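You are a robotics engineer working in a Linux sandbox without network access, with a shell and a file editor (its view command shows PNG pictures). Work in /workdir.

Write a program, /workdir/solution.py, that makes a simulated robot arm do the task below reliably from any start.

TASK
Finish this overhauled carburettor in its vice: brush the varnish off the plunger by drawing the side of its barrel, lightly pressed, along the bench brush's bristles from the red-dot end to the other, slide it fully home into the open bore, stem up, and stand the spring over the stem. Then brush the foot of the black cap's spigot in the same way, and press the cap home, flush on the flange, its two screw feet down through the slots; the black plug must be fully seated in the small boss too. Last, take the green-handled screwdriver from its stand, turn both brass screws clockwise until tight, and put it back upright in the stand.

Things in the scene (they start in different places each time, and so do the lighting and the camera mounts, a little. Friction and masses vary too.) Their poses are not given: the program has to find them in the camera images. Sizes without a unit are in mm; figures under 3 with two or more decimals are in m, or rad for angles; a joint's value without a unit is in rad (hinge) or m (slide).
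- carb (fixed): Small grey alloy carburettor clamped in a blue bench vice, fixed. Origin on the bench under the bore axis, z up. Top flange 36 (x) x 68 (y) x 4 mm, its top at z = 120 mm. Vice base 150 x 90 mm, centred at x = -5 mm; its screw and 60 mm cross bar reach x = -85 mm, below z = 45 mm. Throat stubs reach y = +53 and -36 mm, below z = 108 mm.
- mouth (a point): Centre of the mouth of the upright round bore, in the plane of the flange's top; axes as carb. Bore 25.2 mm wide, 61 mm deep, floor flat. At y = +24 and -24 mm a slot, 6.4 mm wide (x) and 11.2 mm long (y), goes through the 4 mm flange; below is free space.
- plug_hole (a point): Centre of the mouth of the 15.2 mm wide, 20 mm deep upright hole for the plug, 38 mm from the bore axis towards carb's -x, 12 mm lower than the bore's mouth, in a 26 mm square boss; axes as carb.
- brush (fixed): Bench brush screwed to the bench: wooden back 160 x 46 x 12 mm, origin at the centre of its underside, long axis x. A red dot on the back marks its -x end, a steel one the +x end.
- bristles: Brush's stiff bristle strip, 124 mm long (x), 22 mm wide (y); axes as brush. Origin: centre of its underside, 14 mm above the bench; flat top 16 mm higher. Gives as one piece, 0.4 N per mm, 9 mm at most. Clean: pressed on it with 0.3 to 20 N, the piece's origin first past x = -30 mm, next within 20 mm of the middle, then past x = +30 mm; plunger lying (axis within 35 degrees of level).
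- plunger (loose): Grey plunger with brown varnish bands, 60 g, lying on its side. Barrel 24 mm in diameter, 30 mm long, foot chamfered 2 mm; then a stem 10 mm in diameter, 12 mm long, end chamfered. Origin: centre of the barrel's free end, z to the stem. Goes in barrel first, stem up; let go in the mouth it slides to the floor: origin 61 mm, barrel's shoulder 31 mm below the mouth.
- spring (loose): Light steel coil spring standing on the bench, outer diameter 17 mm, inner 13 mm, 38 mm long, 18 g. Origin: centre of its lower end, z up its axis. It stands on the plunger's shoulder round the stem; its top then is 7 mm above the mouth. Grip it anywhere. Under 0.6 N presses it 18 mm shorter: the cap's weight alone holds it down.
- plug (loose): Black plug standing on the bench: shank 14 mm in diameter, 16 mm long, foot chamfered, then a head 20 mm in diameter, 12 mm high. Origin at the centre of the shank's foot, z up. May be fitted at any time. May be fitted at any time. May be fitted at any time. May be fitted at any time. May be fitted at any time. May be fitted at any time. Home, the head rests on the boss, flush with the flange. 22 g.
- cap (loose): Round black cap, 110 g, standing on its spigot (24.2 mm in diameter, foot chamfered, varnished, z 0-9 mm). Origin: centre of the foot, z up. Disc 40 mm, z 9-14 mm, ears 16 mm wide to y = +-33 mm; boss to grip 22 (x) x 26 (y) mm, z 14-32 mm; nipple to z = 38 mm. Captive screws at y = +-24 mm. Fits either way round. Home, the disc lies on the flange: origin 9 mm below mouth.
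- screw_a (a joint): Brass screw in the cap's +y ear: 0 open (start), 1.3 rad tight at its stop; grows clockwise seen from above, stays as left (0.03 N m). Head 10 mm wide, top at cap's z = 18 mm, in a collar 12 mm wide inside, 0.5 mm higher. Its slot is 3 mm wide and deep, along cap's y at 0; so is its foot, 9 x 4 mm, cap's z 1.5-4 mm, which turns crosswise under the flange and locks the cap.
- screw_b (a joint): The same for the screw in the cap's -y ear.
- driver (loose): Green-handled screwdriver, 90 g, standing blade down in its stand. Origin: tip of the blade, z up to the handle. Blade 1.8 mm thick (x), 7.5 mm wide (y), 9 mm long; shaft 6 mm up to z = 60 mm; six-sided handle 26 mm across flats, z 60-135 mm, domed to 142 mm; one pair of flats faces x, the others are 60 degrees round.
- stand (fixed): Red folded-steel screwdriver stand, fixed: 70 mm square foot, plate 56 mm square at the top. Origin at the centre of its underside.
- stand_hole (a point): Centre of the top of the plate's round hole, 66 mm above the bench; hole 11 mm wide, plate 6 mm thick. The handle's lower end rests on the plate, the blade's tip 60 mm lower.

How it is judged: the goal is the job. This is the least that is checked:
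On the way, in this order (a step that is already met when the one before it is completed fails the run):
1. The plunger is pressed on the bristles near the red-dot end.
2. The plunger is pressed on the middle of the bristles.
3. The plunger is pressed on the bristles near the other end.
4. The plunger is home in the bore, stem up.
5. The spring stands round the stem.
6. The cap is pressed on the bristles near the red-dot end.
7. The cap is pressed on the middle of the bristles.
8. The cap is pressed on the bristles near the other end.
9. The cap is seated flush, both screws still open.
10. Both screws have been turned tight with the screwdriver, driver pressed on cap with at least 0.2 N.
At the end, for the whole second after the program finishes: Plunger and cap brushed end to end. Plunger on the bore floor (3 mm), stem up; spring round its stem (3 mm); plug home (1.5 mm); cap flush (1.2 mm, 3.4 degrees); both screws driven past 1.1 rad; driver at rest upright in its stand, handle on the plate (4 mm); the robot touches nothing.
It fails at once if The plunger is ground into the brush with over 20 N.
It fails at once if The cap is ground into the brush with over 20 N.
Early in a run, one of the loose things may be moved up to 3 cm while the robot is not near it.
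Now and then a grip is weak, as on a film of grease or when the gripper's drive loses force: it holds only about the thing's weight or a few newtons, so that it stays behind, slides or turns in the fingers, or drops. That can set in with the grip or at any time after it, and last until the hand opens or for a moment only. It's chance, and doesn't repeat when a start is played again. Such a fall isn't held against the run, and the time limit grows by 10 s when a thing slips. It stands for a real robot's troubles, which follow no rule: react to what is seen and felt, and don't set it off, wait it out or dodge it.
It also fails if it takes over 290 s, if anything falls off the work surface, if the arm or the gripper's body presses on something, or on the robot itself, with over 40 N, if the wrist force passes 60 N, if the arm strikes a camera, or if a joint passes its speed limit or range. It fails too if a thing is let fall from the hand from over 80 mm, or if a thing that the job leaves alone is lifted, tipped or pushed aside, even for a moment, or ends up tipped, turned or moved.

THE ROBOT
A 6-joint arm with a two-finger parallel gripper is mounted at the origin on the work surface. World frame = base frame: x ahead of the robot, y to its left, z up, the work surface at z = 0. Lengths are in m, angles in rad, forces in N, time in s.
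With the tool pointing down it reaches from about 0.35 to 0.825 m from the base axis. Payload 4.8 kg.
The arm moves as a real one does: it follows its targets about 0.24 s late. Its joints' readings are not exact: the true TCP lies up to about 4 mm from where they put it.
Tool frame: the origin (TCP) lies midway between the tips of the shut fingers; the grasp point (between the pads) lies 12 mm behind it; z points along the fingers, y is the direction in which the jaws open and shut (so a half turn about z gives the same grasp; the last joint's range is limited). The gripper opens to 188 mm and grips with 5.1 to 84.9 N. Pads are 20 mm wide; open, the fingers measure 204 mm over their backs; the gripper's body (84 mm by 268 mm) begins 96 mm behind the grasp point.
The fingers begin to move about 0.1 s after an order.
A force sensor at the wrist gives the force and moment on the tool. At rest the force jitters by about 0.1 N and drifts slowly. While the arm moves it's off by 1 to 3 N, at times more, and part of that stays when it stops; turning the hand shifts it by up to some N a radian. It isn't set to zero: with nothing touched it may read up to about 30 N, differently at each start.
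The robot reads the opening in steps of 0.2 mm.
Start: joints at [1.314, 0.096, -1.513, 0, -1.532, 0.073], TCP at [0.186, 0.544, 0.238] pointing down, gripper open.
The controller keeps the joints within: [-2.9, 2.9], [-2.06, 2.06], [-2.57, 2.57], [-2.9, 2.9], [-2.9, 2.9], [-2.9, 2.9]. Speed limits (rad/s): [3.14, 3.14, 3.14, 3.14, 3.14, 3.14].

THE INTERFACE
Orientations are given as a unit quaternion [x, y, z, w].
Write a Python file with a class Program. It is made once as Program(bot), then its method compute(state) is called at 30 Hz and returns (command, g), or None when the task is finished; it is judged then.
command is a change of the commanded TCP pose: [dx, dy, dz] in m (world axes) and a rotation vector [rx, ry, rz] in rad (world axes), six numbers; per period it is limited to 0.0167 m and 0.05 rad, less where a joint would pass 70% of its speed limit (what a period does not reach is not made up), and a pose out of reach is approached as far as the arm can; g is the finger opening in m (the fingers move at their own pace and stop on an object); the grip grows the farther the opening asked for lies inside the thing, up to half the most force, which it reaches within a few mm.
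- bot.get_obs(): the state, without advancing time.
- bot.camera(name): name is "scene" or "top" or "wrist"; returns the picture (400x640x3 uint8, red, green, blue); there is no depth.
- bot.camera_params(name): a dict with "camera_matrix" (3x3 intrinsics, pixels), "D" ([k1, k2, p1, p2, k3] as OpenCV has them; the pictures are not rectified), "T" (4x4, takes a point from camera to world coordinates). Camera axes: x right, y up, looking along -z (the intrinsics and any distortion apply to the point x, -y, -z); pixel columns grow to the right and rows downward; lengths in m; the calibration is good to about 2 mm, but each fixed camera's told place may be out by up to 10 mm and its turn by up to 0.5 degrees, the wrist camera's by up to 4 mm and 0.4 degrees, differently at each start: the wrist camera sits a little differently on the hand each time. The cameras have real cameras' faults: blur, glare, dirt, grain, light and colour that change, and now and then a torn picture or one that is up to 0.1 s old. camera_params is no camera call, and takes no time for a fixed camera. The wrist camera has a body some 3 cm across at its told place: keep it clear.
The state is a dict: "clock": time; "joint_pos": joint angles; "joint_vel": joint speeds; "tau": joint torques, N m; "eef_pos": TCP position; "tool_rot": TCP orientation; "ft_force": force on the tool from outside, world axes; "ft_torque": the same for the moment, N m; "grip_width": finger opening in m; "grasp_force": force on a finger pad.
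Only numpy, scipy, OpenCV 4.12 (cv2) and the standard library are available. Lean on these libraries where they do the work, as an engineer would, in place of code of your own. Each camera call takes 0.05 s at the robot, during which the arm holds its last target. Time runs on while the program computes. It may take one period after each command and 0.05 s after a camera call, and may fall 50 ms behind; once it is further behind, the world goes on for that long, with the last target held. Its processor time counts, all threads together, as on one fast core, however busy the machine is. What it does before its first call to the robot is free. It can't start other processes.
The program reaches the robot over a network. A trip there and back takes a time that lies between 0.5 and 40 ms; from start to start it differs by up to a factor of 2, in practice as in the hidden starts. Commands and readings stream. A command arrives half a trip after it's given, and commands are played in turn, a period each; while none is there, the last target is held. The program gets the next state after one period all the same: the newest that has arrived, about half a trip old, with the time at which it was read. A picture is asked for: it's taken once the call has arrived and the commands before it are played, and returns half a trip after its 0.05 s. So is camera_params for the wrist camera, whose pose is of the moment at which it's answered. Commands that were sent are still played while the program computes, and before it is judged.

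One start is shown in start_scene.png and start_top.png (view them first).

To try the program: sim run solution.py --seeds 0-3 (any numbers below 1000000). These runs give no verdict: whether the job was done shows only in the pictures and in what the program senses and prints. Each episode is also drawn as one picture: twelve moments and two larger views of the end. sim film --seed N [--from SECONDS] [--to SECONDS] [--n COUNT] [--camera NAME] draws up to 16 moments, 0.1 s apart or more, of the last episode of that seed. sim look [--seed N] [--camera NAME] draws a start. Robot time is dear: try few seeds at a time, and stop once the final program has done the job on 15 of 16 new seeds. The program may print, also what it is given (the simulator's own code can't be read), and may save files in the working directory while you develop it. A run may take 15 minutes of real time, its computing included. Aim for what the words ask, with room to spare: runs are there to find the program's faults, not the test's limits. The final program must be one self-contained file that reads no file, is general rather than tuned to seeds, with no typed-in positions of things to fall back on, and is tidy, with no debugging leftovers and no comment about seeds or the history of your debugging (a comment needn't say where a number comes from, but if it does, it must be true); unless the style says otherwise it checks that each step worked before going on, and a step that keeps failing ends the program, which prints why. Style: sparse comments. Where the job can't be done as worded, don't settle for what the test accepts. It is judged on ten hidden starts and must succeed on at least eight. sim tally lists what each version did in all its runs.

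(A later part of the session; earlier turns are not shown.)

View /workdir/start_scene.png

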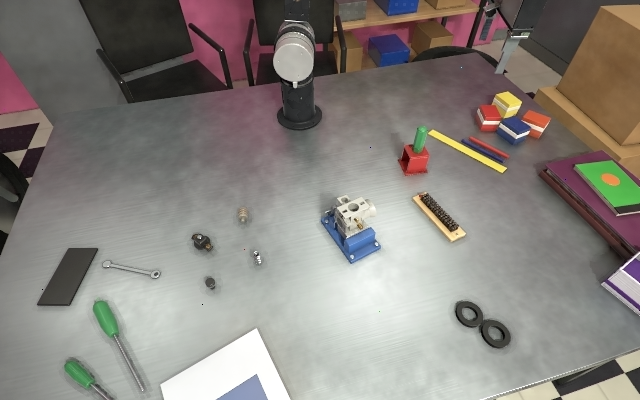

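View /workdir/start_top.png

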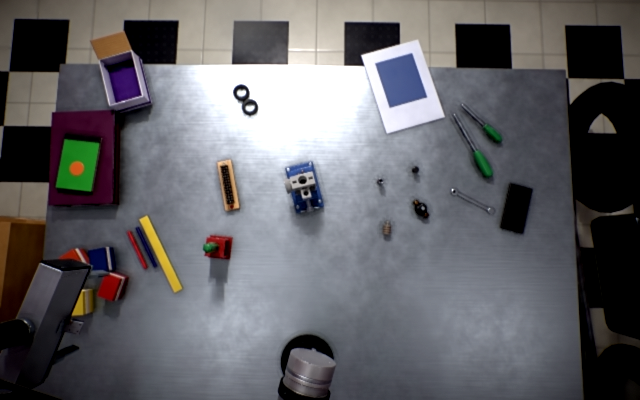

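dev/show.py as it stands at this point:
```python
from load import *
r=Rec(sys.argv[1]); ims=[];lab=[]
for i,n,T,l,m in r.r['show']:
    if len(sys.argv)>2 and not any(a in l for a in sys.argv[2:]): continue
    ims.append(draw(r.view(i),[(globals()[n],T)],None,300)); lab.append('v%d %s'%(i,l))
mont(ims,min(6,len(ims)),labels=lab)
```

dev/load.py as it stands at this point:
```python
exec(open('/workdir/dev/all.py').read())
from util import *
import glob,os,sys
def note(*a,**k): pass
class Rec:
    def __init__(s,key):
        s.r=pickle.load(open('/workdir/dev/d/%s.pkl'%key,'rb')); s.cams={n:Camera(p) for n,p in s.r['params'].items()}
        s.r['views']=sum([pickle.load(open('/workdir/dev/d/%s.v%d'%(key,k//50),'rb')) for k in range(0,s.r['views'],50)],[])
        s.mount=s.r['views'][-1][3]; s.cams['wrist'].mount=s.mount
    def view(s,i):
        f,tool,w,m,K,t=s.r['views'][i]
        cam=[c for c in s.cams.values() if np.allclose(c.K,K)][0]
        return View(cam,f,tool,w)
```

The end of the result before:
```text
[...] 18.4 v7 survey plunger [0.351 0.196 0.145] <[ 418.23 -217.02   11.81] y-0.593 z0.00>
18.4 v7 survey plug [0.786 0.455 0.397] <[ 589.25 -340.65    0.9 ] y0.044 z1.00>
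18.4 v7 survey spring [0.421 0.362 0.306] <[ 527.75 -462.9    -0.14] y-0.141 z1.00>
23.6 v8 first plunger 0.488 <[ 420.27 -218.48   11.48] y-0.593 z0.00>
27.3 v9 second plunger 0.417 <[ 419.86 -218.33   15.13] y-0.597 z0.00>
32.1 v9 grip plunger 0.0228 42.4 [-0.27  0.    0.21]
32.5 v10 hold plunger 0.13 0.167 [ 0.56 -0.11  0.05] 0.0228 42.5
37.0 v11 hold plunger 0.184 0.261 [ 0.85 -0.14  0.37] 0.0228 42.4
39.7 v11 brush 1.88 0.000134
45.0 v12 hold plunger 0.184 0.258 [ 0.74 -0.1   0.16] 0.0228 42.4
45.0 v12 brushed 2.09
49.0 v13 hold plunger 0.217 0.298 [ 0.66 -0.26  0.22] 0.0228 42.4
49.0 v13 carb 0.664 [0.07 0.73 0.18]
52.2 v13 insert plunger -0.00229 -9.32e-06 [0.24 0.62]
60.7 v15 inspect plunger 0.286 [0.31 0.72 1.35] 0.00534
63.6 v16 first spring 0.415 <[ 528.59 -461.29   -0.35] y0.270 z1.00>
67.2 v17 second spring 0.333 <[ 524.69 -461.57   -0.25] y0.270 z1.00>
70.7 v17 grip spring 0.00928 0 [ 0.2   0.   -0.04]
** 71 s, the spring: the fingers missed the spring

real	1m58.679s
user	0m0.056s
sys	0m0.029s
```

```bash
cd /workdir/dev; for k in 26f6 ecdf a107; do python3 show.py $k; cp a.png $k.png; done; python3 -c "
from load import *
ims=[cv2.imread(k+'.png') for k in ('26f6','ecdf','a107')];cv2.imwrite('a.png',np.vstack(ims))
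mont([np.clip(Rec(k).view(7).rgb*1.3,0,255).astype(np.uint8) for k in ('26f6','ecdf','a107')],3,'b.png')
r=Rec('26f6')
for st,aim in r.r['log'][::2]:
    if 30.6<st['clock']<33 or 49.5<st['clock']<53: print(round(st['clock'],2),st['grip_width'],round(st['grasp_force'],1),st['eef_pos']*1e3,aim[:3,3]*1e3,st['ft_force'])
"
```

View /workdir/dev/a.png

View /workdir/dev/b.png

```text
Traceback (most recent call last):
  File "<string>", line 3, in <module>
    ims=[cv2.imread(k+'.png') for k in ('26f6','ecdf','a107')];cv2.imwrite('a.png',np.vstack(ims))
                                                                                   ~~~~~~~~~^^^^^
ValueError: all the input array dimensions except for the concatenation axis must match exactly, but along dimension 1, the array at index 0 has size 1800 and the array at index 1 has size 1500
```

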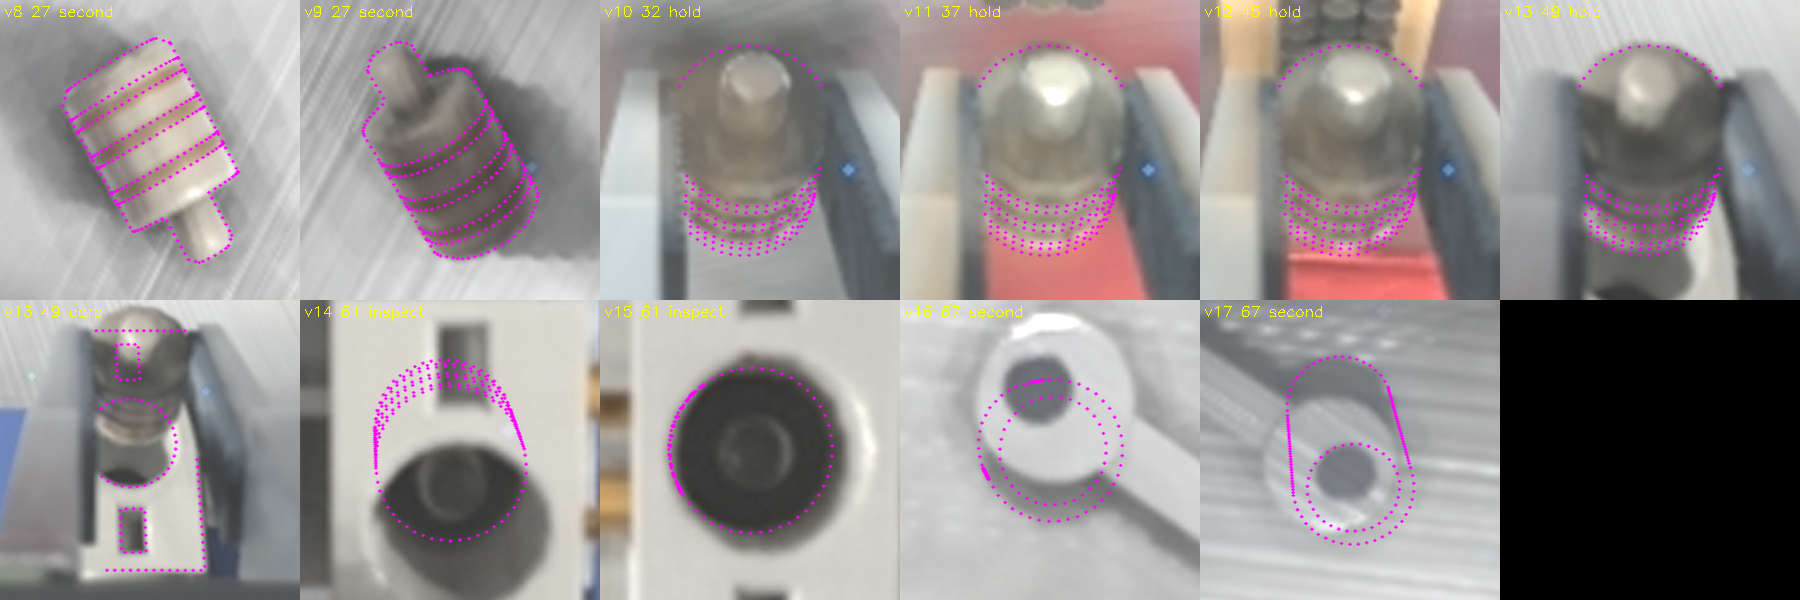

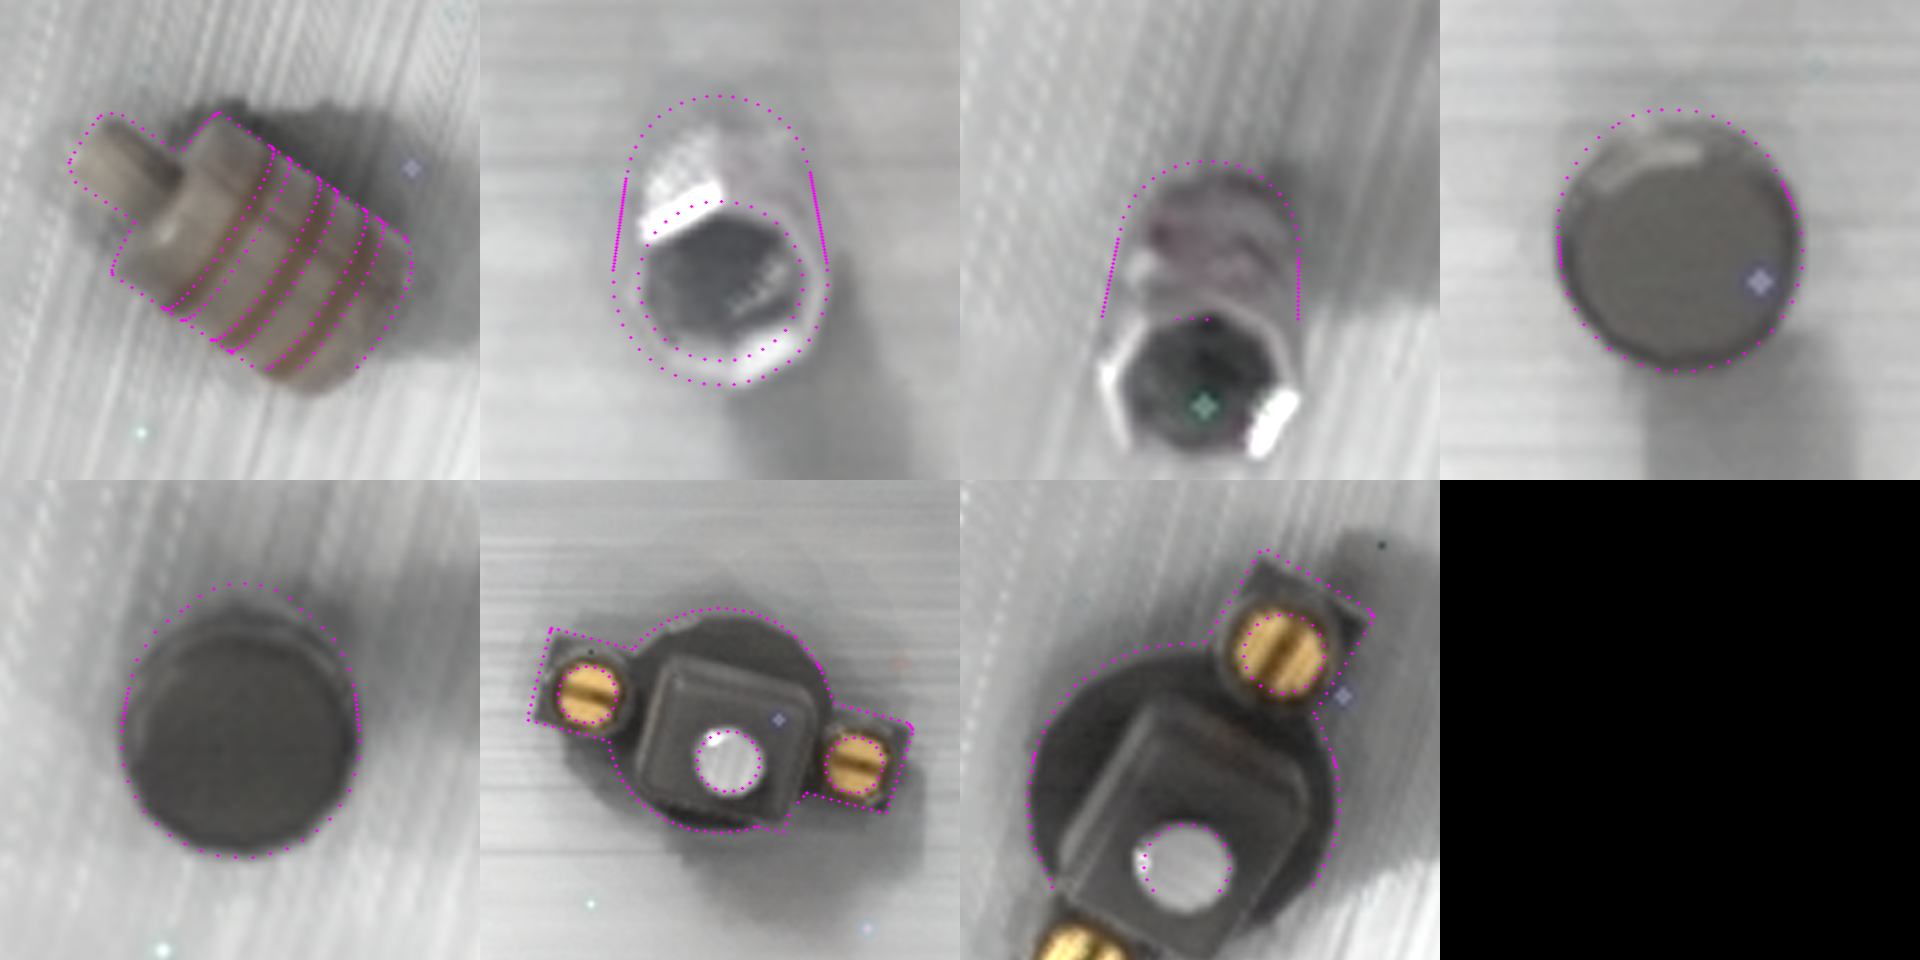

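```bash
cd /workdir/dev; python3 -c "
from load import *
ims=[cv2.imread(k+'.png')[:300,:1500] for k in ('26f6','ecdf')]
mont([np.clip(Rec(k).view(7).rgb*1.3,0,255).astype(np.uint8) for k in ('26f6','ecdf','a107')],3,'b.png')
cv2.imwrite('a.png',np.vstack([np.pad(i,((0,0),(0,420),(0,0))) for i in ims]+[cv2.imread('b.png')]))
r=Rec('26f6')
for st,aim in r.r['log'][::2]:
    if 30.6<st['clock']<32.4 or 49.<st['clock']<52.5: print(round(st['clock'],2),st['grip_width'],round(st['grasp_force'],1),st['eef_pos']*1e3,aim[:3,3]*1e3,st['ft_force'])
print(st['joint_pos'])
for k in ('26f6','ecdf','a107'):
  for st,aim in Rec(k).r['log'][::30]:
    if 18<st['clock']<50 and k=='ecdf': print(round(st['clock'],1),st['joint_pos'],st['eef_pos'])
"
```

View /workdir/dev/a.png

```text
30.62 0.044099 0.0 [ 435.117 -231.679   12.728] [ 434.899 -231.34    12.705] [  9.073  14.988 -27.692]
30.68 0.044099 0.0 [ 435.106 -231.692   12.726] [ 434.899 -231.34    12.705] [  9.11   14.793 -27.841]
30.75 0.037347 0.0 [ 435.109 -231.682   12.7  ] [ 434.899 -231.34    12.705] [  9.074  14.919 -27.886]
30.82 0.023843 0.0 [ 435.101 -231.675   12.702] [ 434.899 -231.34    12.705] [  9.079  14.738 -27.981]
30.88 0.022788 42.4 [ 435.095 -231.686   12.685] [ 434.899 -231.34    12.705] [  9.113  14.841 -27.689]
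30.95 0.022788 42.4 [ 435.102 -231.683   12.687] [ 434.899 -231.34    12.705] [  9.075  14.791 -27.64 ]
31.02 0.022788 31.8 [ 435.092 -231.691   12.693] [ 434.899 -231.34    12.705] [  9.291  14.902 -27.77 ]
31.08 0.02321 15.3 [ 435.101 -231.698   12.701] [ 434.899 -231.34    12.705] [  9.263  14.687 -27.81 ]
31.15 0.023421 14.6 [ 435.115 -231.695   12.702] [ 434.899 -231.34    12.705] [  9.245  14.664 -27.607]
31.22 0.023421 14.6 [ 435.097 -231.702   12.703] [ 434.899 -231.34    12.705] [  9.267  14.697 -27.571]
31.28 0.023421 14.6 [ 435.096 -231.685   12.695] [ 434.899 -231.34    12.705] [  9.204  14.816 -27.619]
31.35 0.023421 14.6 [ 435.109 -231.698   12.688] [ 434.899 -231.34    12.705] [  9.242  14.849 -27.846]
31.42 0.023421 14.6 [ 435.101 -231.703   12.689] [ 434.899 -231.34    12.705] [  9.48   14.761 -27.664]
31.71 0.023421 14.6 [ 435.107 -231.699   12.7  ] [ 434.899 -231.34    13.112] [  9.166  14.76  -27.87 ]
31.77 0.023421 14.6 [ 435.08  -231.697   12.69 ] [ 434.899 -231.34    15.701] [  9.29   14.593 -27.484]
31.84 0.023421 14.6 [ 435.098 -231.699   12.693] [ 434.899 -231.34    22.488] [  9.07   14.806 -27.796]
31.91 0.023421 14.6 [ 435.118 -231.589   12.682] [ 434.899 -231.34    33.99 ] [  9.414  14.591 -27.787]
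31.98 0.02321 14.6 [ 434.546 -231.087   13.455] [ 434.899 -231.34    48.776] [  8.482  14.904 -30.707]
32.04 0.022788 42.5 [ 433.662 -230.691   19.408] [ 434.899 -231.34    64.705] [  9.508  15.48  -30.127]
32.11 0.022788 42.4 [ 432.706 -230.183   29.413] [ 434.899 -231.34    80.705] [  8.296  15.688 -29.77 ]
32.17 0.022788 42.5 [ 433.009 -230.276   41.962] [ 434.899 -231.34    96.705] [  8.39   15.155 -28.269]
32.24 0.022788 42.4 [ 433.976 -230.511   56.578] [ 434.899 -231.34   112.705] [  9.124  15.227 -29.736]
32.31 0.022788 42.4 [ 434.661 -230.698   71.684] [ 434.899 -231.34   128.705] [ 10.467  13.778 -30.248]
32.38 0.022788 42.5 [ 434.918 -230.642   86.804] [ 434.899 -231.34   144.299] [  9.147  14.4   -28.724]
49.02 0.022788 42.5 [542.498 -11.196 163.143] [542.108 -10.506 153.899] [  8.268  13.589 -26.088]
49.08 0.022788 42.4 [542.589 -11.303 160.907] [542.122 -10.403 150.863] [  7.977  13.092 -26.256]
49.15 0.022788 42.4 [542.695 -11.424 158.406] [542.134 -10.314 148.253] [  7.515  14.025 -26.178]
49.22 0.022788 42.4 [542.792 -11.542 155.756] [542.143 -10.254 146.459] [  7.443  14.627 -26.712]
49.28 0.022788 42.5 [542.899 -11.657 153.19 ] [542.147 -10.224 145.584] [  7.774  14.063 -26.612]
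49.35 0.022788 42.5 [542.838 -11.584 150.823] [542.148 -10.216 145.347] [  7.818  14.512 -26.621]
49.42 0.022788 42.4 [542.675 -11.209 148.841] [542.148 -10.216 145.334] [  7.934  13.761 -26.437]
49.48 0.022788 42.5 [542.598 -10.856 147.528] [542.148 -10.216 145.334] [  7.926  13.808 -26.498]
49.55 0.022788 42.5 [542.557 -10.685 146.701] [542.148 -10.216 145.334] [  7.89   13.846 -26.89 ]
49.62 0.022788 42.4 [542.547 -10.548 146.201] [542.148 -10.216 145.334] [  7.815  13.95  -26.661]
49.68 0.022788 42.5 [542.509 -10.471 145.858] [542.148 -10.216 145.334] [  7.752  13.988 -26.636]
49.75 0.022788 42.4 [542.481 -10.437 145.651] [542.148 -10.216 145.334] [  7.94   13.527 -26.384]
49.82 0.022788 42.4 [542.457 -10.411 145.529] [542.148 -10.216 145.334] [  7.909  13.783 -26.54 ]
49.88 0.022788 42.5 [542.446 -10.393 145.441] [542.148 -10.216 144.667] [  7.939  13.719 -26.313]
49.95 0.022788 42.4 [542.45  -10.387 145.337] [542.148 -10.216 144.   ] [  7.792  14.079 -26.456]
50.02 0.022788 42.4 [542.438 -10.378 145.056] [542.148 -10.216 143.334] [  7.988  13.721 -26.435]
50.08 0.022788 42.4 [542.424 -10.356 144.631] [542.148 -10.216 142.667] [  8.192  13.828 -26.534]
50.15 0.022788 42.5 [542.403 -10.359 144.115] [542.148 -10.216 142.   ] [  7.878  13.927 -26.631]
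50.22 0.022788 42.4 [542.394 -10.365 143.529] [542.148 -10.216 141.334] [  7.627  14.069 -26.847]
50.28 0.022788 42.5 [542.379 -10.355 142.915] [542.148 -10.216 140.667] [  8.197  13.758 -26.663]
50.35 0.022788 42.5 [542.38  -10.374 142.261] [542.148 -10.216 140.   ] [  8.011  13.942 -26.153]
50.42 0.022788 42.5 [542.388 -10.36  141.621] [542.148 -10.216 139.334] [  7.849  13.906 -27.011]
50.48 0.022788 42.5 [542.301 -10.391 141.099] [542.148 -10.216 138.667] [  7.591  14.514 -25.709]
50.55 0.022788 42.5 [542.333 -10.301 140.946] [542.148 -10.216 138.   ] [  7.406  14.894 -24.007]
50.62 0.022788 42.5 [542.346 -10.028 140.737] [542.148 -10.216 137.334] [  7.283  14.866 -22.261]
50.68 0.022788 42.5 [542.412  -9.586 140.486] [542.148 -10.216 136.667] [  7.624  15.017 -19.904]
50.75 0.022788 42.5 [542.509  -8.979 140.19 ] [542.148 -10.216 136.   ] [  8.007  14.684 -18.628]
50.82 0.022788 42.5 [542.624  -8.142 139.767] [542.148 -10.216 137.999] [  8.059  14.851 -18.037]
50.88 0.022788 42.4 [542.778  -6.749 137.029] [542.148 -10.216 137.999] [  7.59   15.02  -27.236]
50.95 0.022788 42.4 [542.572  -7.128 136.222] [542.148 -10.216 137.999] [  8.392  14.153 -27.049]
51.02 0.022788 42.5 [542.584  -7.149 136.277] [542.148 -10.216 137.999] [  8.542  14.26  -26.567]
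51.08 0.022788 42.4 [542.553  -7.059 136.275] [542.148 -10.216 137.999] [  7.971  14.006 -26.726]
51.15 0.022788 42.5 [542.565  -7.201 136.228] [542.148 -10.216 137.999] [  8.259  14.587 -26.909]
51.22 0.022788 42.4 [542.624  -7.677 136.28 ] [542.148 -10.216 137.999] [  8.888  15.779 -26.025]
51.28 0.022788 42.5 [542.615  -7.967 136.215] [542.148 -10.216 137.999] [  8.813  17.287 -26.008]
51.35 0.022788 42.5 [542.609  -8.179 136.218] [542.147 -10.218 138.019] [  8.773  18.478 -25.829]
51.42 0.022788 42.5 [542.594  -8.371 136.172] [542.131 -10.257 138.353] [  8.522  19.452 -25.44 ]
51.48 0.022788 42.5 [542.593  -8.519 136.158] [542.076 -10.391 139.503] [  8.772  20.266 -26.005]
51.55 0.022788 42.5 [542.602  -8.591 136.162] [541.976 -10.636 141.591] [  8.854  20.188 -25.527]
51.62 0.022788 42.5 [542.583  -8.627 136.153] [541.863 -10.91  143.941] [  9.169  20.333 -25.545]
51.68 0.022788 42.4 [542.528  -8.76  136.261] [541.784 -11.103 145.589] [  9.748  20.284 -25.905]
51.75 0.022788 42.5 [542.428  -8.906 136.367] [541.751 -11.184 146.279] [ 10.97   19.879 -26.744]
51.82 0.022788 42.5 [542.293  -9.066 136.518] [541.746 -11.197 146.394] [ 11.722  19.273 -28.217]
51.88 0.022788 42.5 [542.062  -9.232 137.182] [541.746 -11.197 146.394] [ 11.151  19.761 -28.22 ]
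51.95 0.022788 42.5 [541.936  -9.317 137.777] [541.746 -11.197 146.394] [ 11.517  19.604 -28.323]
52.02 0.022788 42.5 [541.856  -9.398 138.161] [541.746 -11.197 146.394] [ 11.756  19.417 -28.047]
52.08 0.022788 42.5 [541.824  -9.427 138.478] [541.746 -11.197 146.394] [ 11.513  19.898 -28.084]
52.15 0.022788 42.5 [541.812  -9.442 138.831] [541.746 -11.197 146.394] [ 11.549  19.508 -28.083]
52.22 0.022788 42.5 [541.808  -9.449 138.946] [541.746 -11.197 146.394] [ 11.704  19.535 -28.543]
52.28 0.022788 42.5 [541.783  -9.476 139.009] [541.746 -11.197 146.394] [ 11.47   19.381 -28.373]
52.35 0.022788 42.5 [541.779  -9.482 139.054] [541.746 -11.197 146.394] [ 11.463  19.344 -28.586]
52.42 0.022788 42.5 [541.777  -9.482 139.076] [541.746 -11.197 146.394] [ 11.512  19.368 -28.341]
52.48 0.022788 42.5 [541.771  -9.49  139.094] [541.746 -11.197 146.394] [ 11.663  19.283 -28.434]
[ 0.396  0.478 -1.495 -0.538 -1.756  2.426]
18.3 [-0.475  0.086 -1.575  0.002 -1.478  0.071] [ 0.487 -0.297  0.211]
21.1 [-0.468  0.089 -1.614 -0.    -1.432  0.43 ] [ 0.488 -0.294  0.189]
22.1 [-0.418  0.091 -1.799 -0.    -1.245  1.855] [ 0.483 -0.26   0.091]
23.1 [-0.392  0.094 -1.886 -0.    -1.162  2.462] [ 0.473 -0.241  0.046]
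24.4 [-0.402  0.08  -1.909 -0.    -1.159  1.832] [ 0.461 -0.242  0.042]
25.4 [-0.438  0.032 -1.959 -0.    -1.156  0.405] [ 0.435 -0.25   0.042]
26.4 [-0.468 -0.008 -1.998 -0.    -1.155 -0.742] [ 0.415 -0.257  0.042]
27.8 [-0.474 -0.026 -1.994 -0.    -1.181 -0.761] [ 0.41  -0.257  0.053]
28.8 [-0.485  0.456 -1.509  0.007 -1.71  -0.224] [ 0.405 -0.257  0.066]
29.8 [-0.5    0.706 -1.306  0.012 -1.914  0.016] [ 0.399 -0.261  0.047]
30.8 [-0.5    0.743 -1.314  0.012 -1.869  0.015] [ 0.399 -0.261  0.016]
31.8 [-0.5    0.748 -1.315  0.012 -1.864  0.015] [ 0.398 -0.261  0.012]
33.0 [-0.5    0.735 -1.315  0.012 -1.884  0.015] [ 0.397 -0.259  0.023]
34.0 [-0.48   0.595 -1.218  0.024 -2.109  0.035] [ 0.408 -0.251  0.172]
35.0 [ 0.072  0.704 -1.025  0.235 -2.143  0.336] [0.529 0.07  0.175]
36.0 [ 0.364  0.797 -0.963  0.334 -2.097  0.471] [0.501 0.261 0.135]
37.2 [ 0.365  0.854 -1.014  0.315 -1.995  0.433] [0.5   0.261 0.063]
38.2 [ 0.365  0.871 -1.021  0.312 -1.973  0.425] [0.5   0.261 0.047]
39.2 [ 0.365  0.878 -1.023  0.311 -1.964  0.422] [0.5   0.261 0.04 ]
40.2 [ 0.365  0.88  -1.024  0.311 -1.962  0.421] [0.5   0.261 0.038]
41.2 [ 0.352  0.955 -0.899  0.308 -2.013  0.424] [0.528 0.26  0.041]
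42.2 [ 0.334  1.082 -0.691  0.307 -2.096  0.433] [0.568 0.258 0.041]
43.2 [ 0.32   1.223 -0.455  0.316 -2.19   0.452] [0.601 0.256 0.041]
44.2 [ 0.32   1.227 -0.443  0.318 -2.202  0.457] [0.601 0.256 0.044]
```

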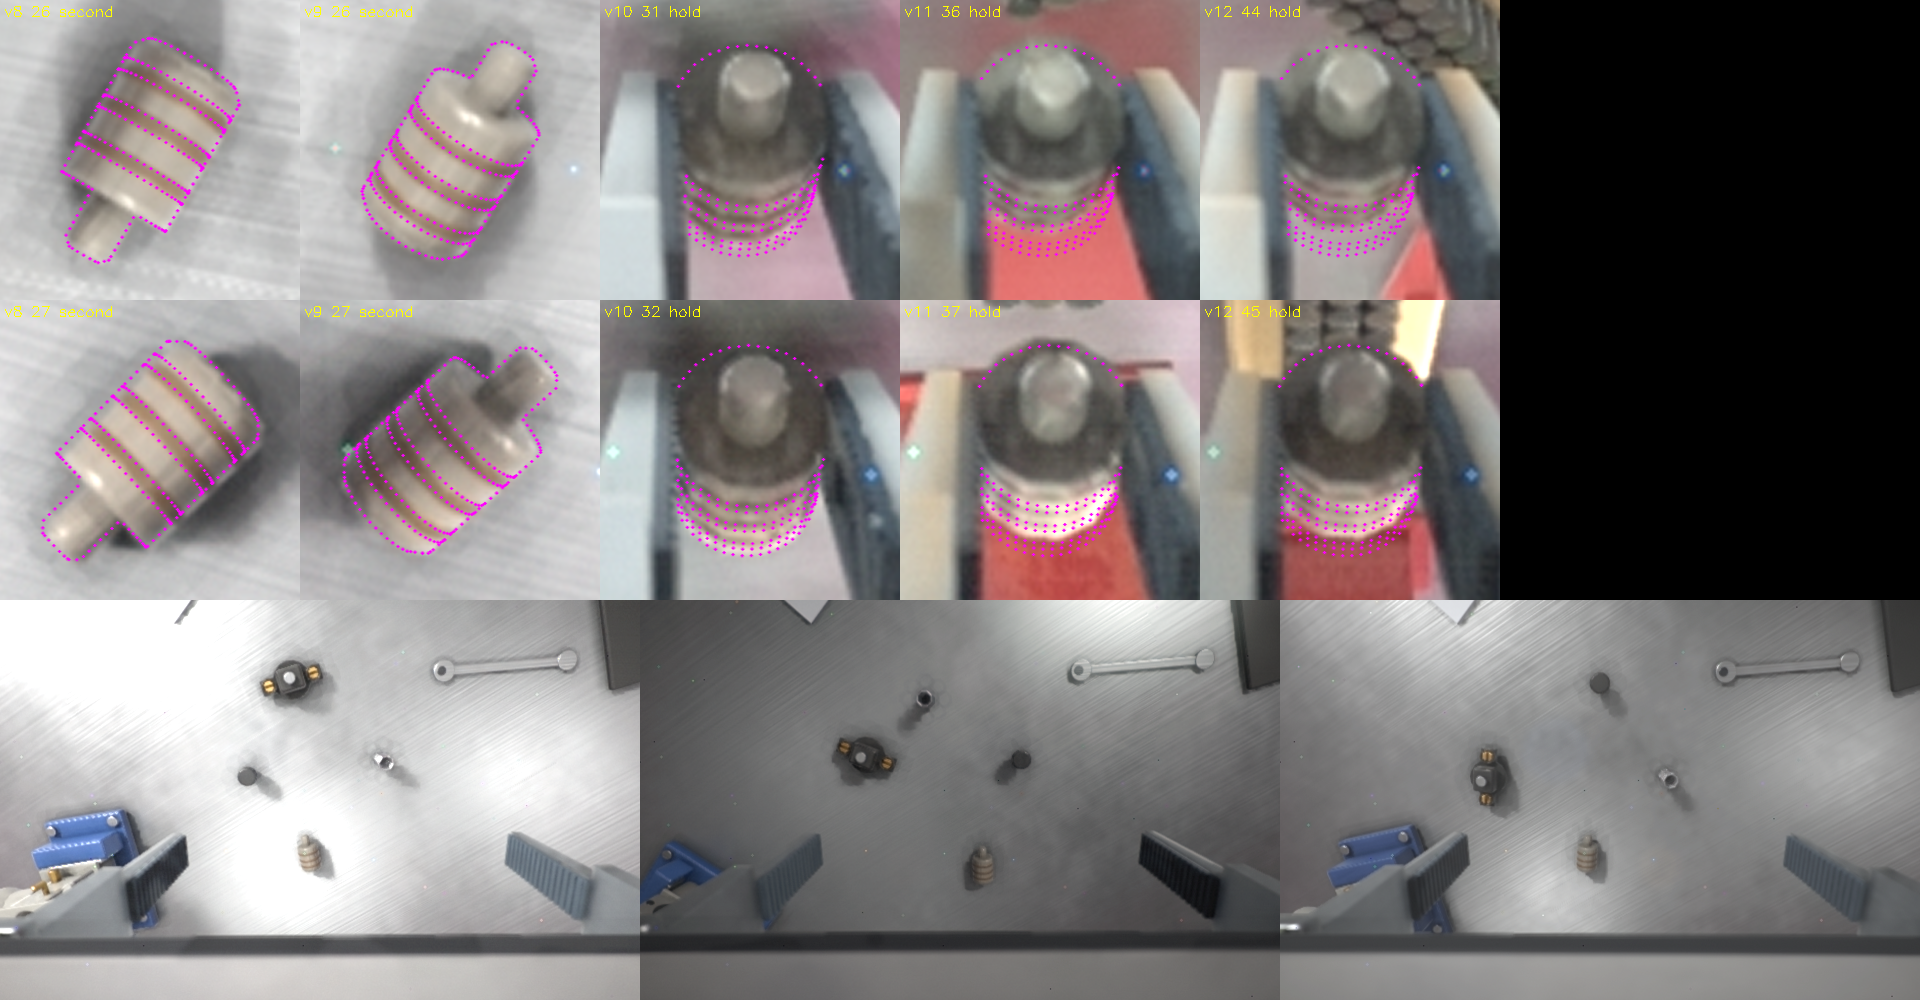

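```bash
cd /workdir/dev; cat > dips.py <<'E'
from load import *
for k in sys.argv[1:]:
    L=pickle.load(open('d/%s.pkl'%k,'rb'))['log'];out=[];last=None
    for st,a in L:
        f=round(st['grasp_force']/4)
        if f!=last: out.append('%.1f:%.0f/%.1f'%(st['clock'],st['grasp_force'],st['grip_width']*1e3))
        last=f
    print(k,' '.join(out))
E
python3 dips.py 26f6 ecdf a107; cat > t5.py <<'E'
from load import *
# warmth profile along the plunger's top line, in the overhead views
for k in ('26f6','ecdf','a107'):
    r=Rec(k);i,n,T,l,m=[s for s in r.r['show'] if s[1]=='PLUNGER'][0];v=r.view(i)
    S=Shape();S.solids=PLUNGER.solids
    s,T2=refine(S,T,[v,r.view(i+1)]);print(s,(T2-T)[:3,3]*1e3)
    z=np.arange(0,31,.5)
    P=np.array([[[-12*np.cos(a),12*np.sin(a),b] for b in z] for a in np.linspace(-.6,.6,9)])*MM
    w=v.sample(v.pixels(apply(T2,P.reshape(-1,3))).reshape(9,-1,2))[...,1].mean(0)
    print(' '.join('%d'%(x*100) for x in w))
E
python3 t5.py
```

```text
26f6 0.0:0/188.2 30.9:42/22.8 31.0:32/22.8 31.1:18/23.2 32.0:43/23.0
ecdf 0.0:0/188.2 31.8:42/22.8 31.9:32/22.8 32.0:13/23.4 32.0:10/23.4 33.0:43/23.0
a107 0.0:0/188.2 31.9:42/22.8 52.4:0/24.5
0.5944878617716978 [0.121 0.243 0.971]
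3 5 8 11 13 15 15 16 17 17 19 22 26 31 35 38 38 35 31 26 22 20 19 19 21 25 29 34 38 40 39 36 31 26 22 20 18 18 18 19 21 24 29 33 36 37 35 32 27 23 20 18 17 17 17 16 16 16 15 13 11 9
0.6168352487843982 [0.774 1.085 2.729]
3 7 11 14 16 17 18 18 19 21 23 26 30 34 38 40 39 36 32 28 24 22 21 22 25 28 32 36 39 40 38 35 31 27 23 21 19 19 20 21 24 27 30 34 36 36 34 30 26 23 20 18 18 17 17 17 18 17 16 14 11 9
0.6359908821595404 [-0.043 -0.023  0.244]
4 5 7 9 11 12 13 13 14 15 17 20 24 28 31 33 33 31 27 23 20 17 16 17 19 22 25 29 32 33 32 30 26 22 19 17 15 15 16 17 19 21 25 29 31 32 31 29 25 21 18 16 16 15 15 14 14 14 13 11 10 9
```

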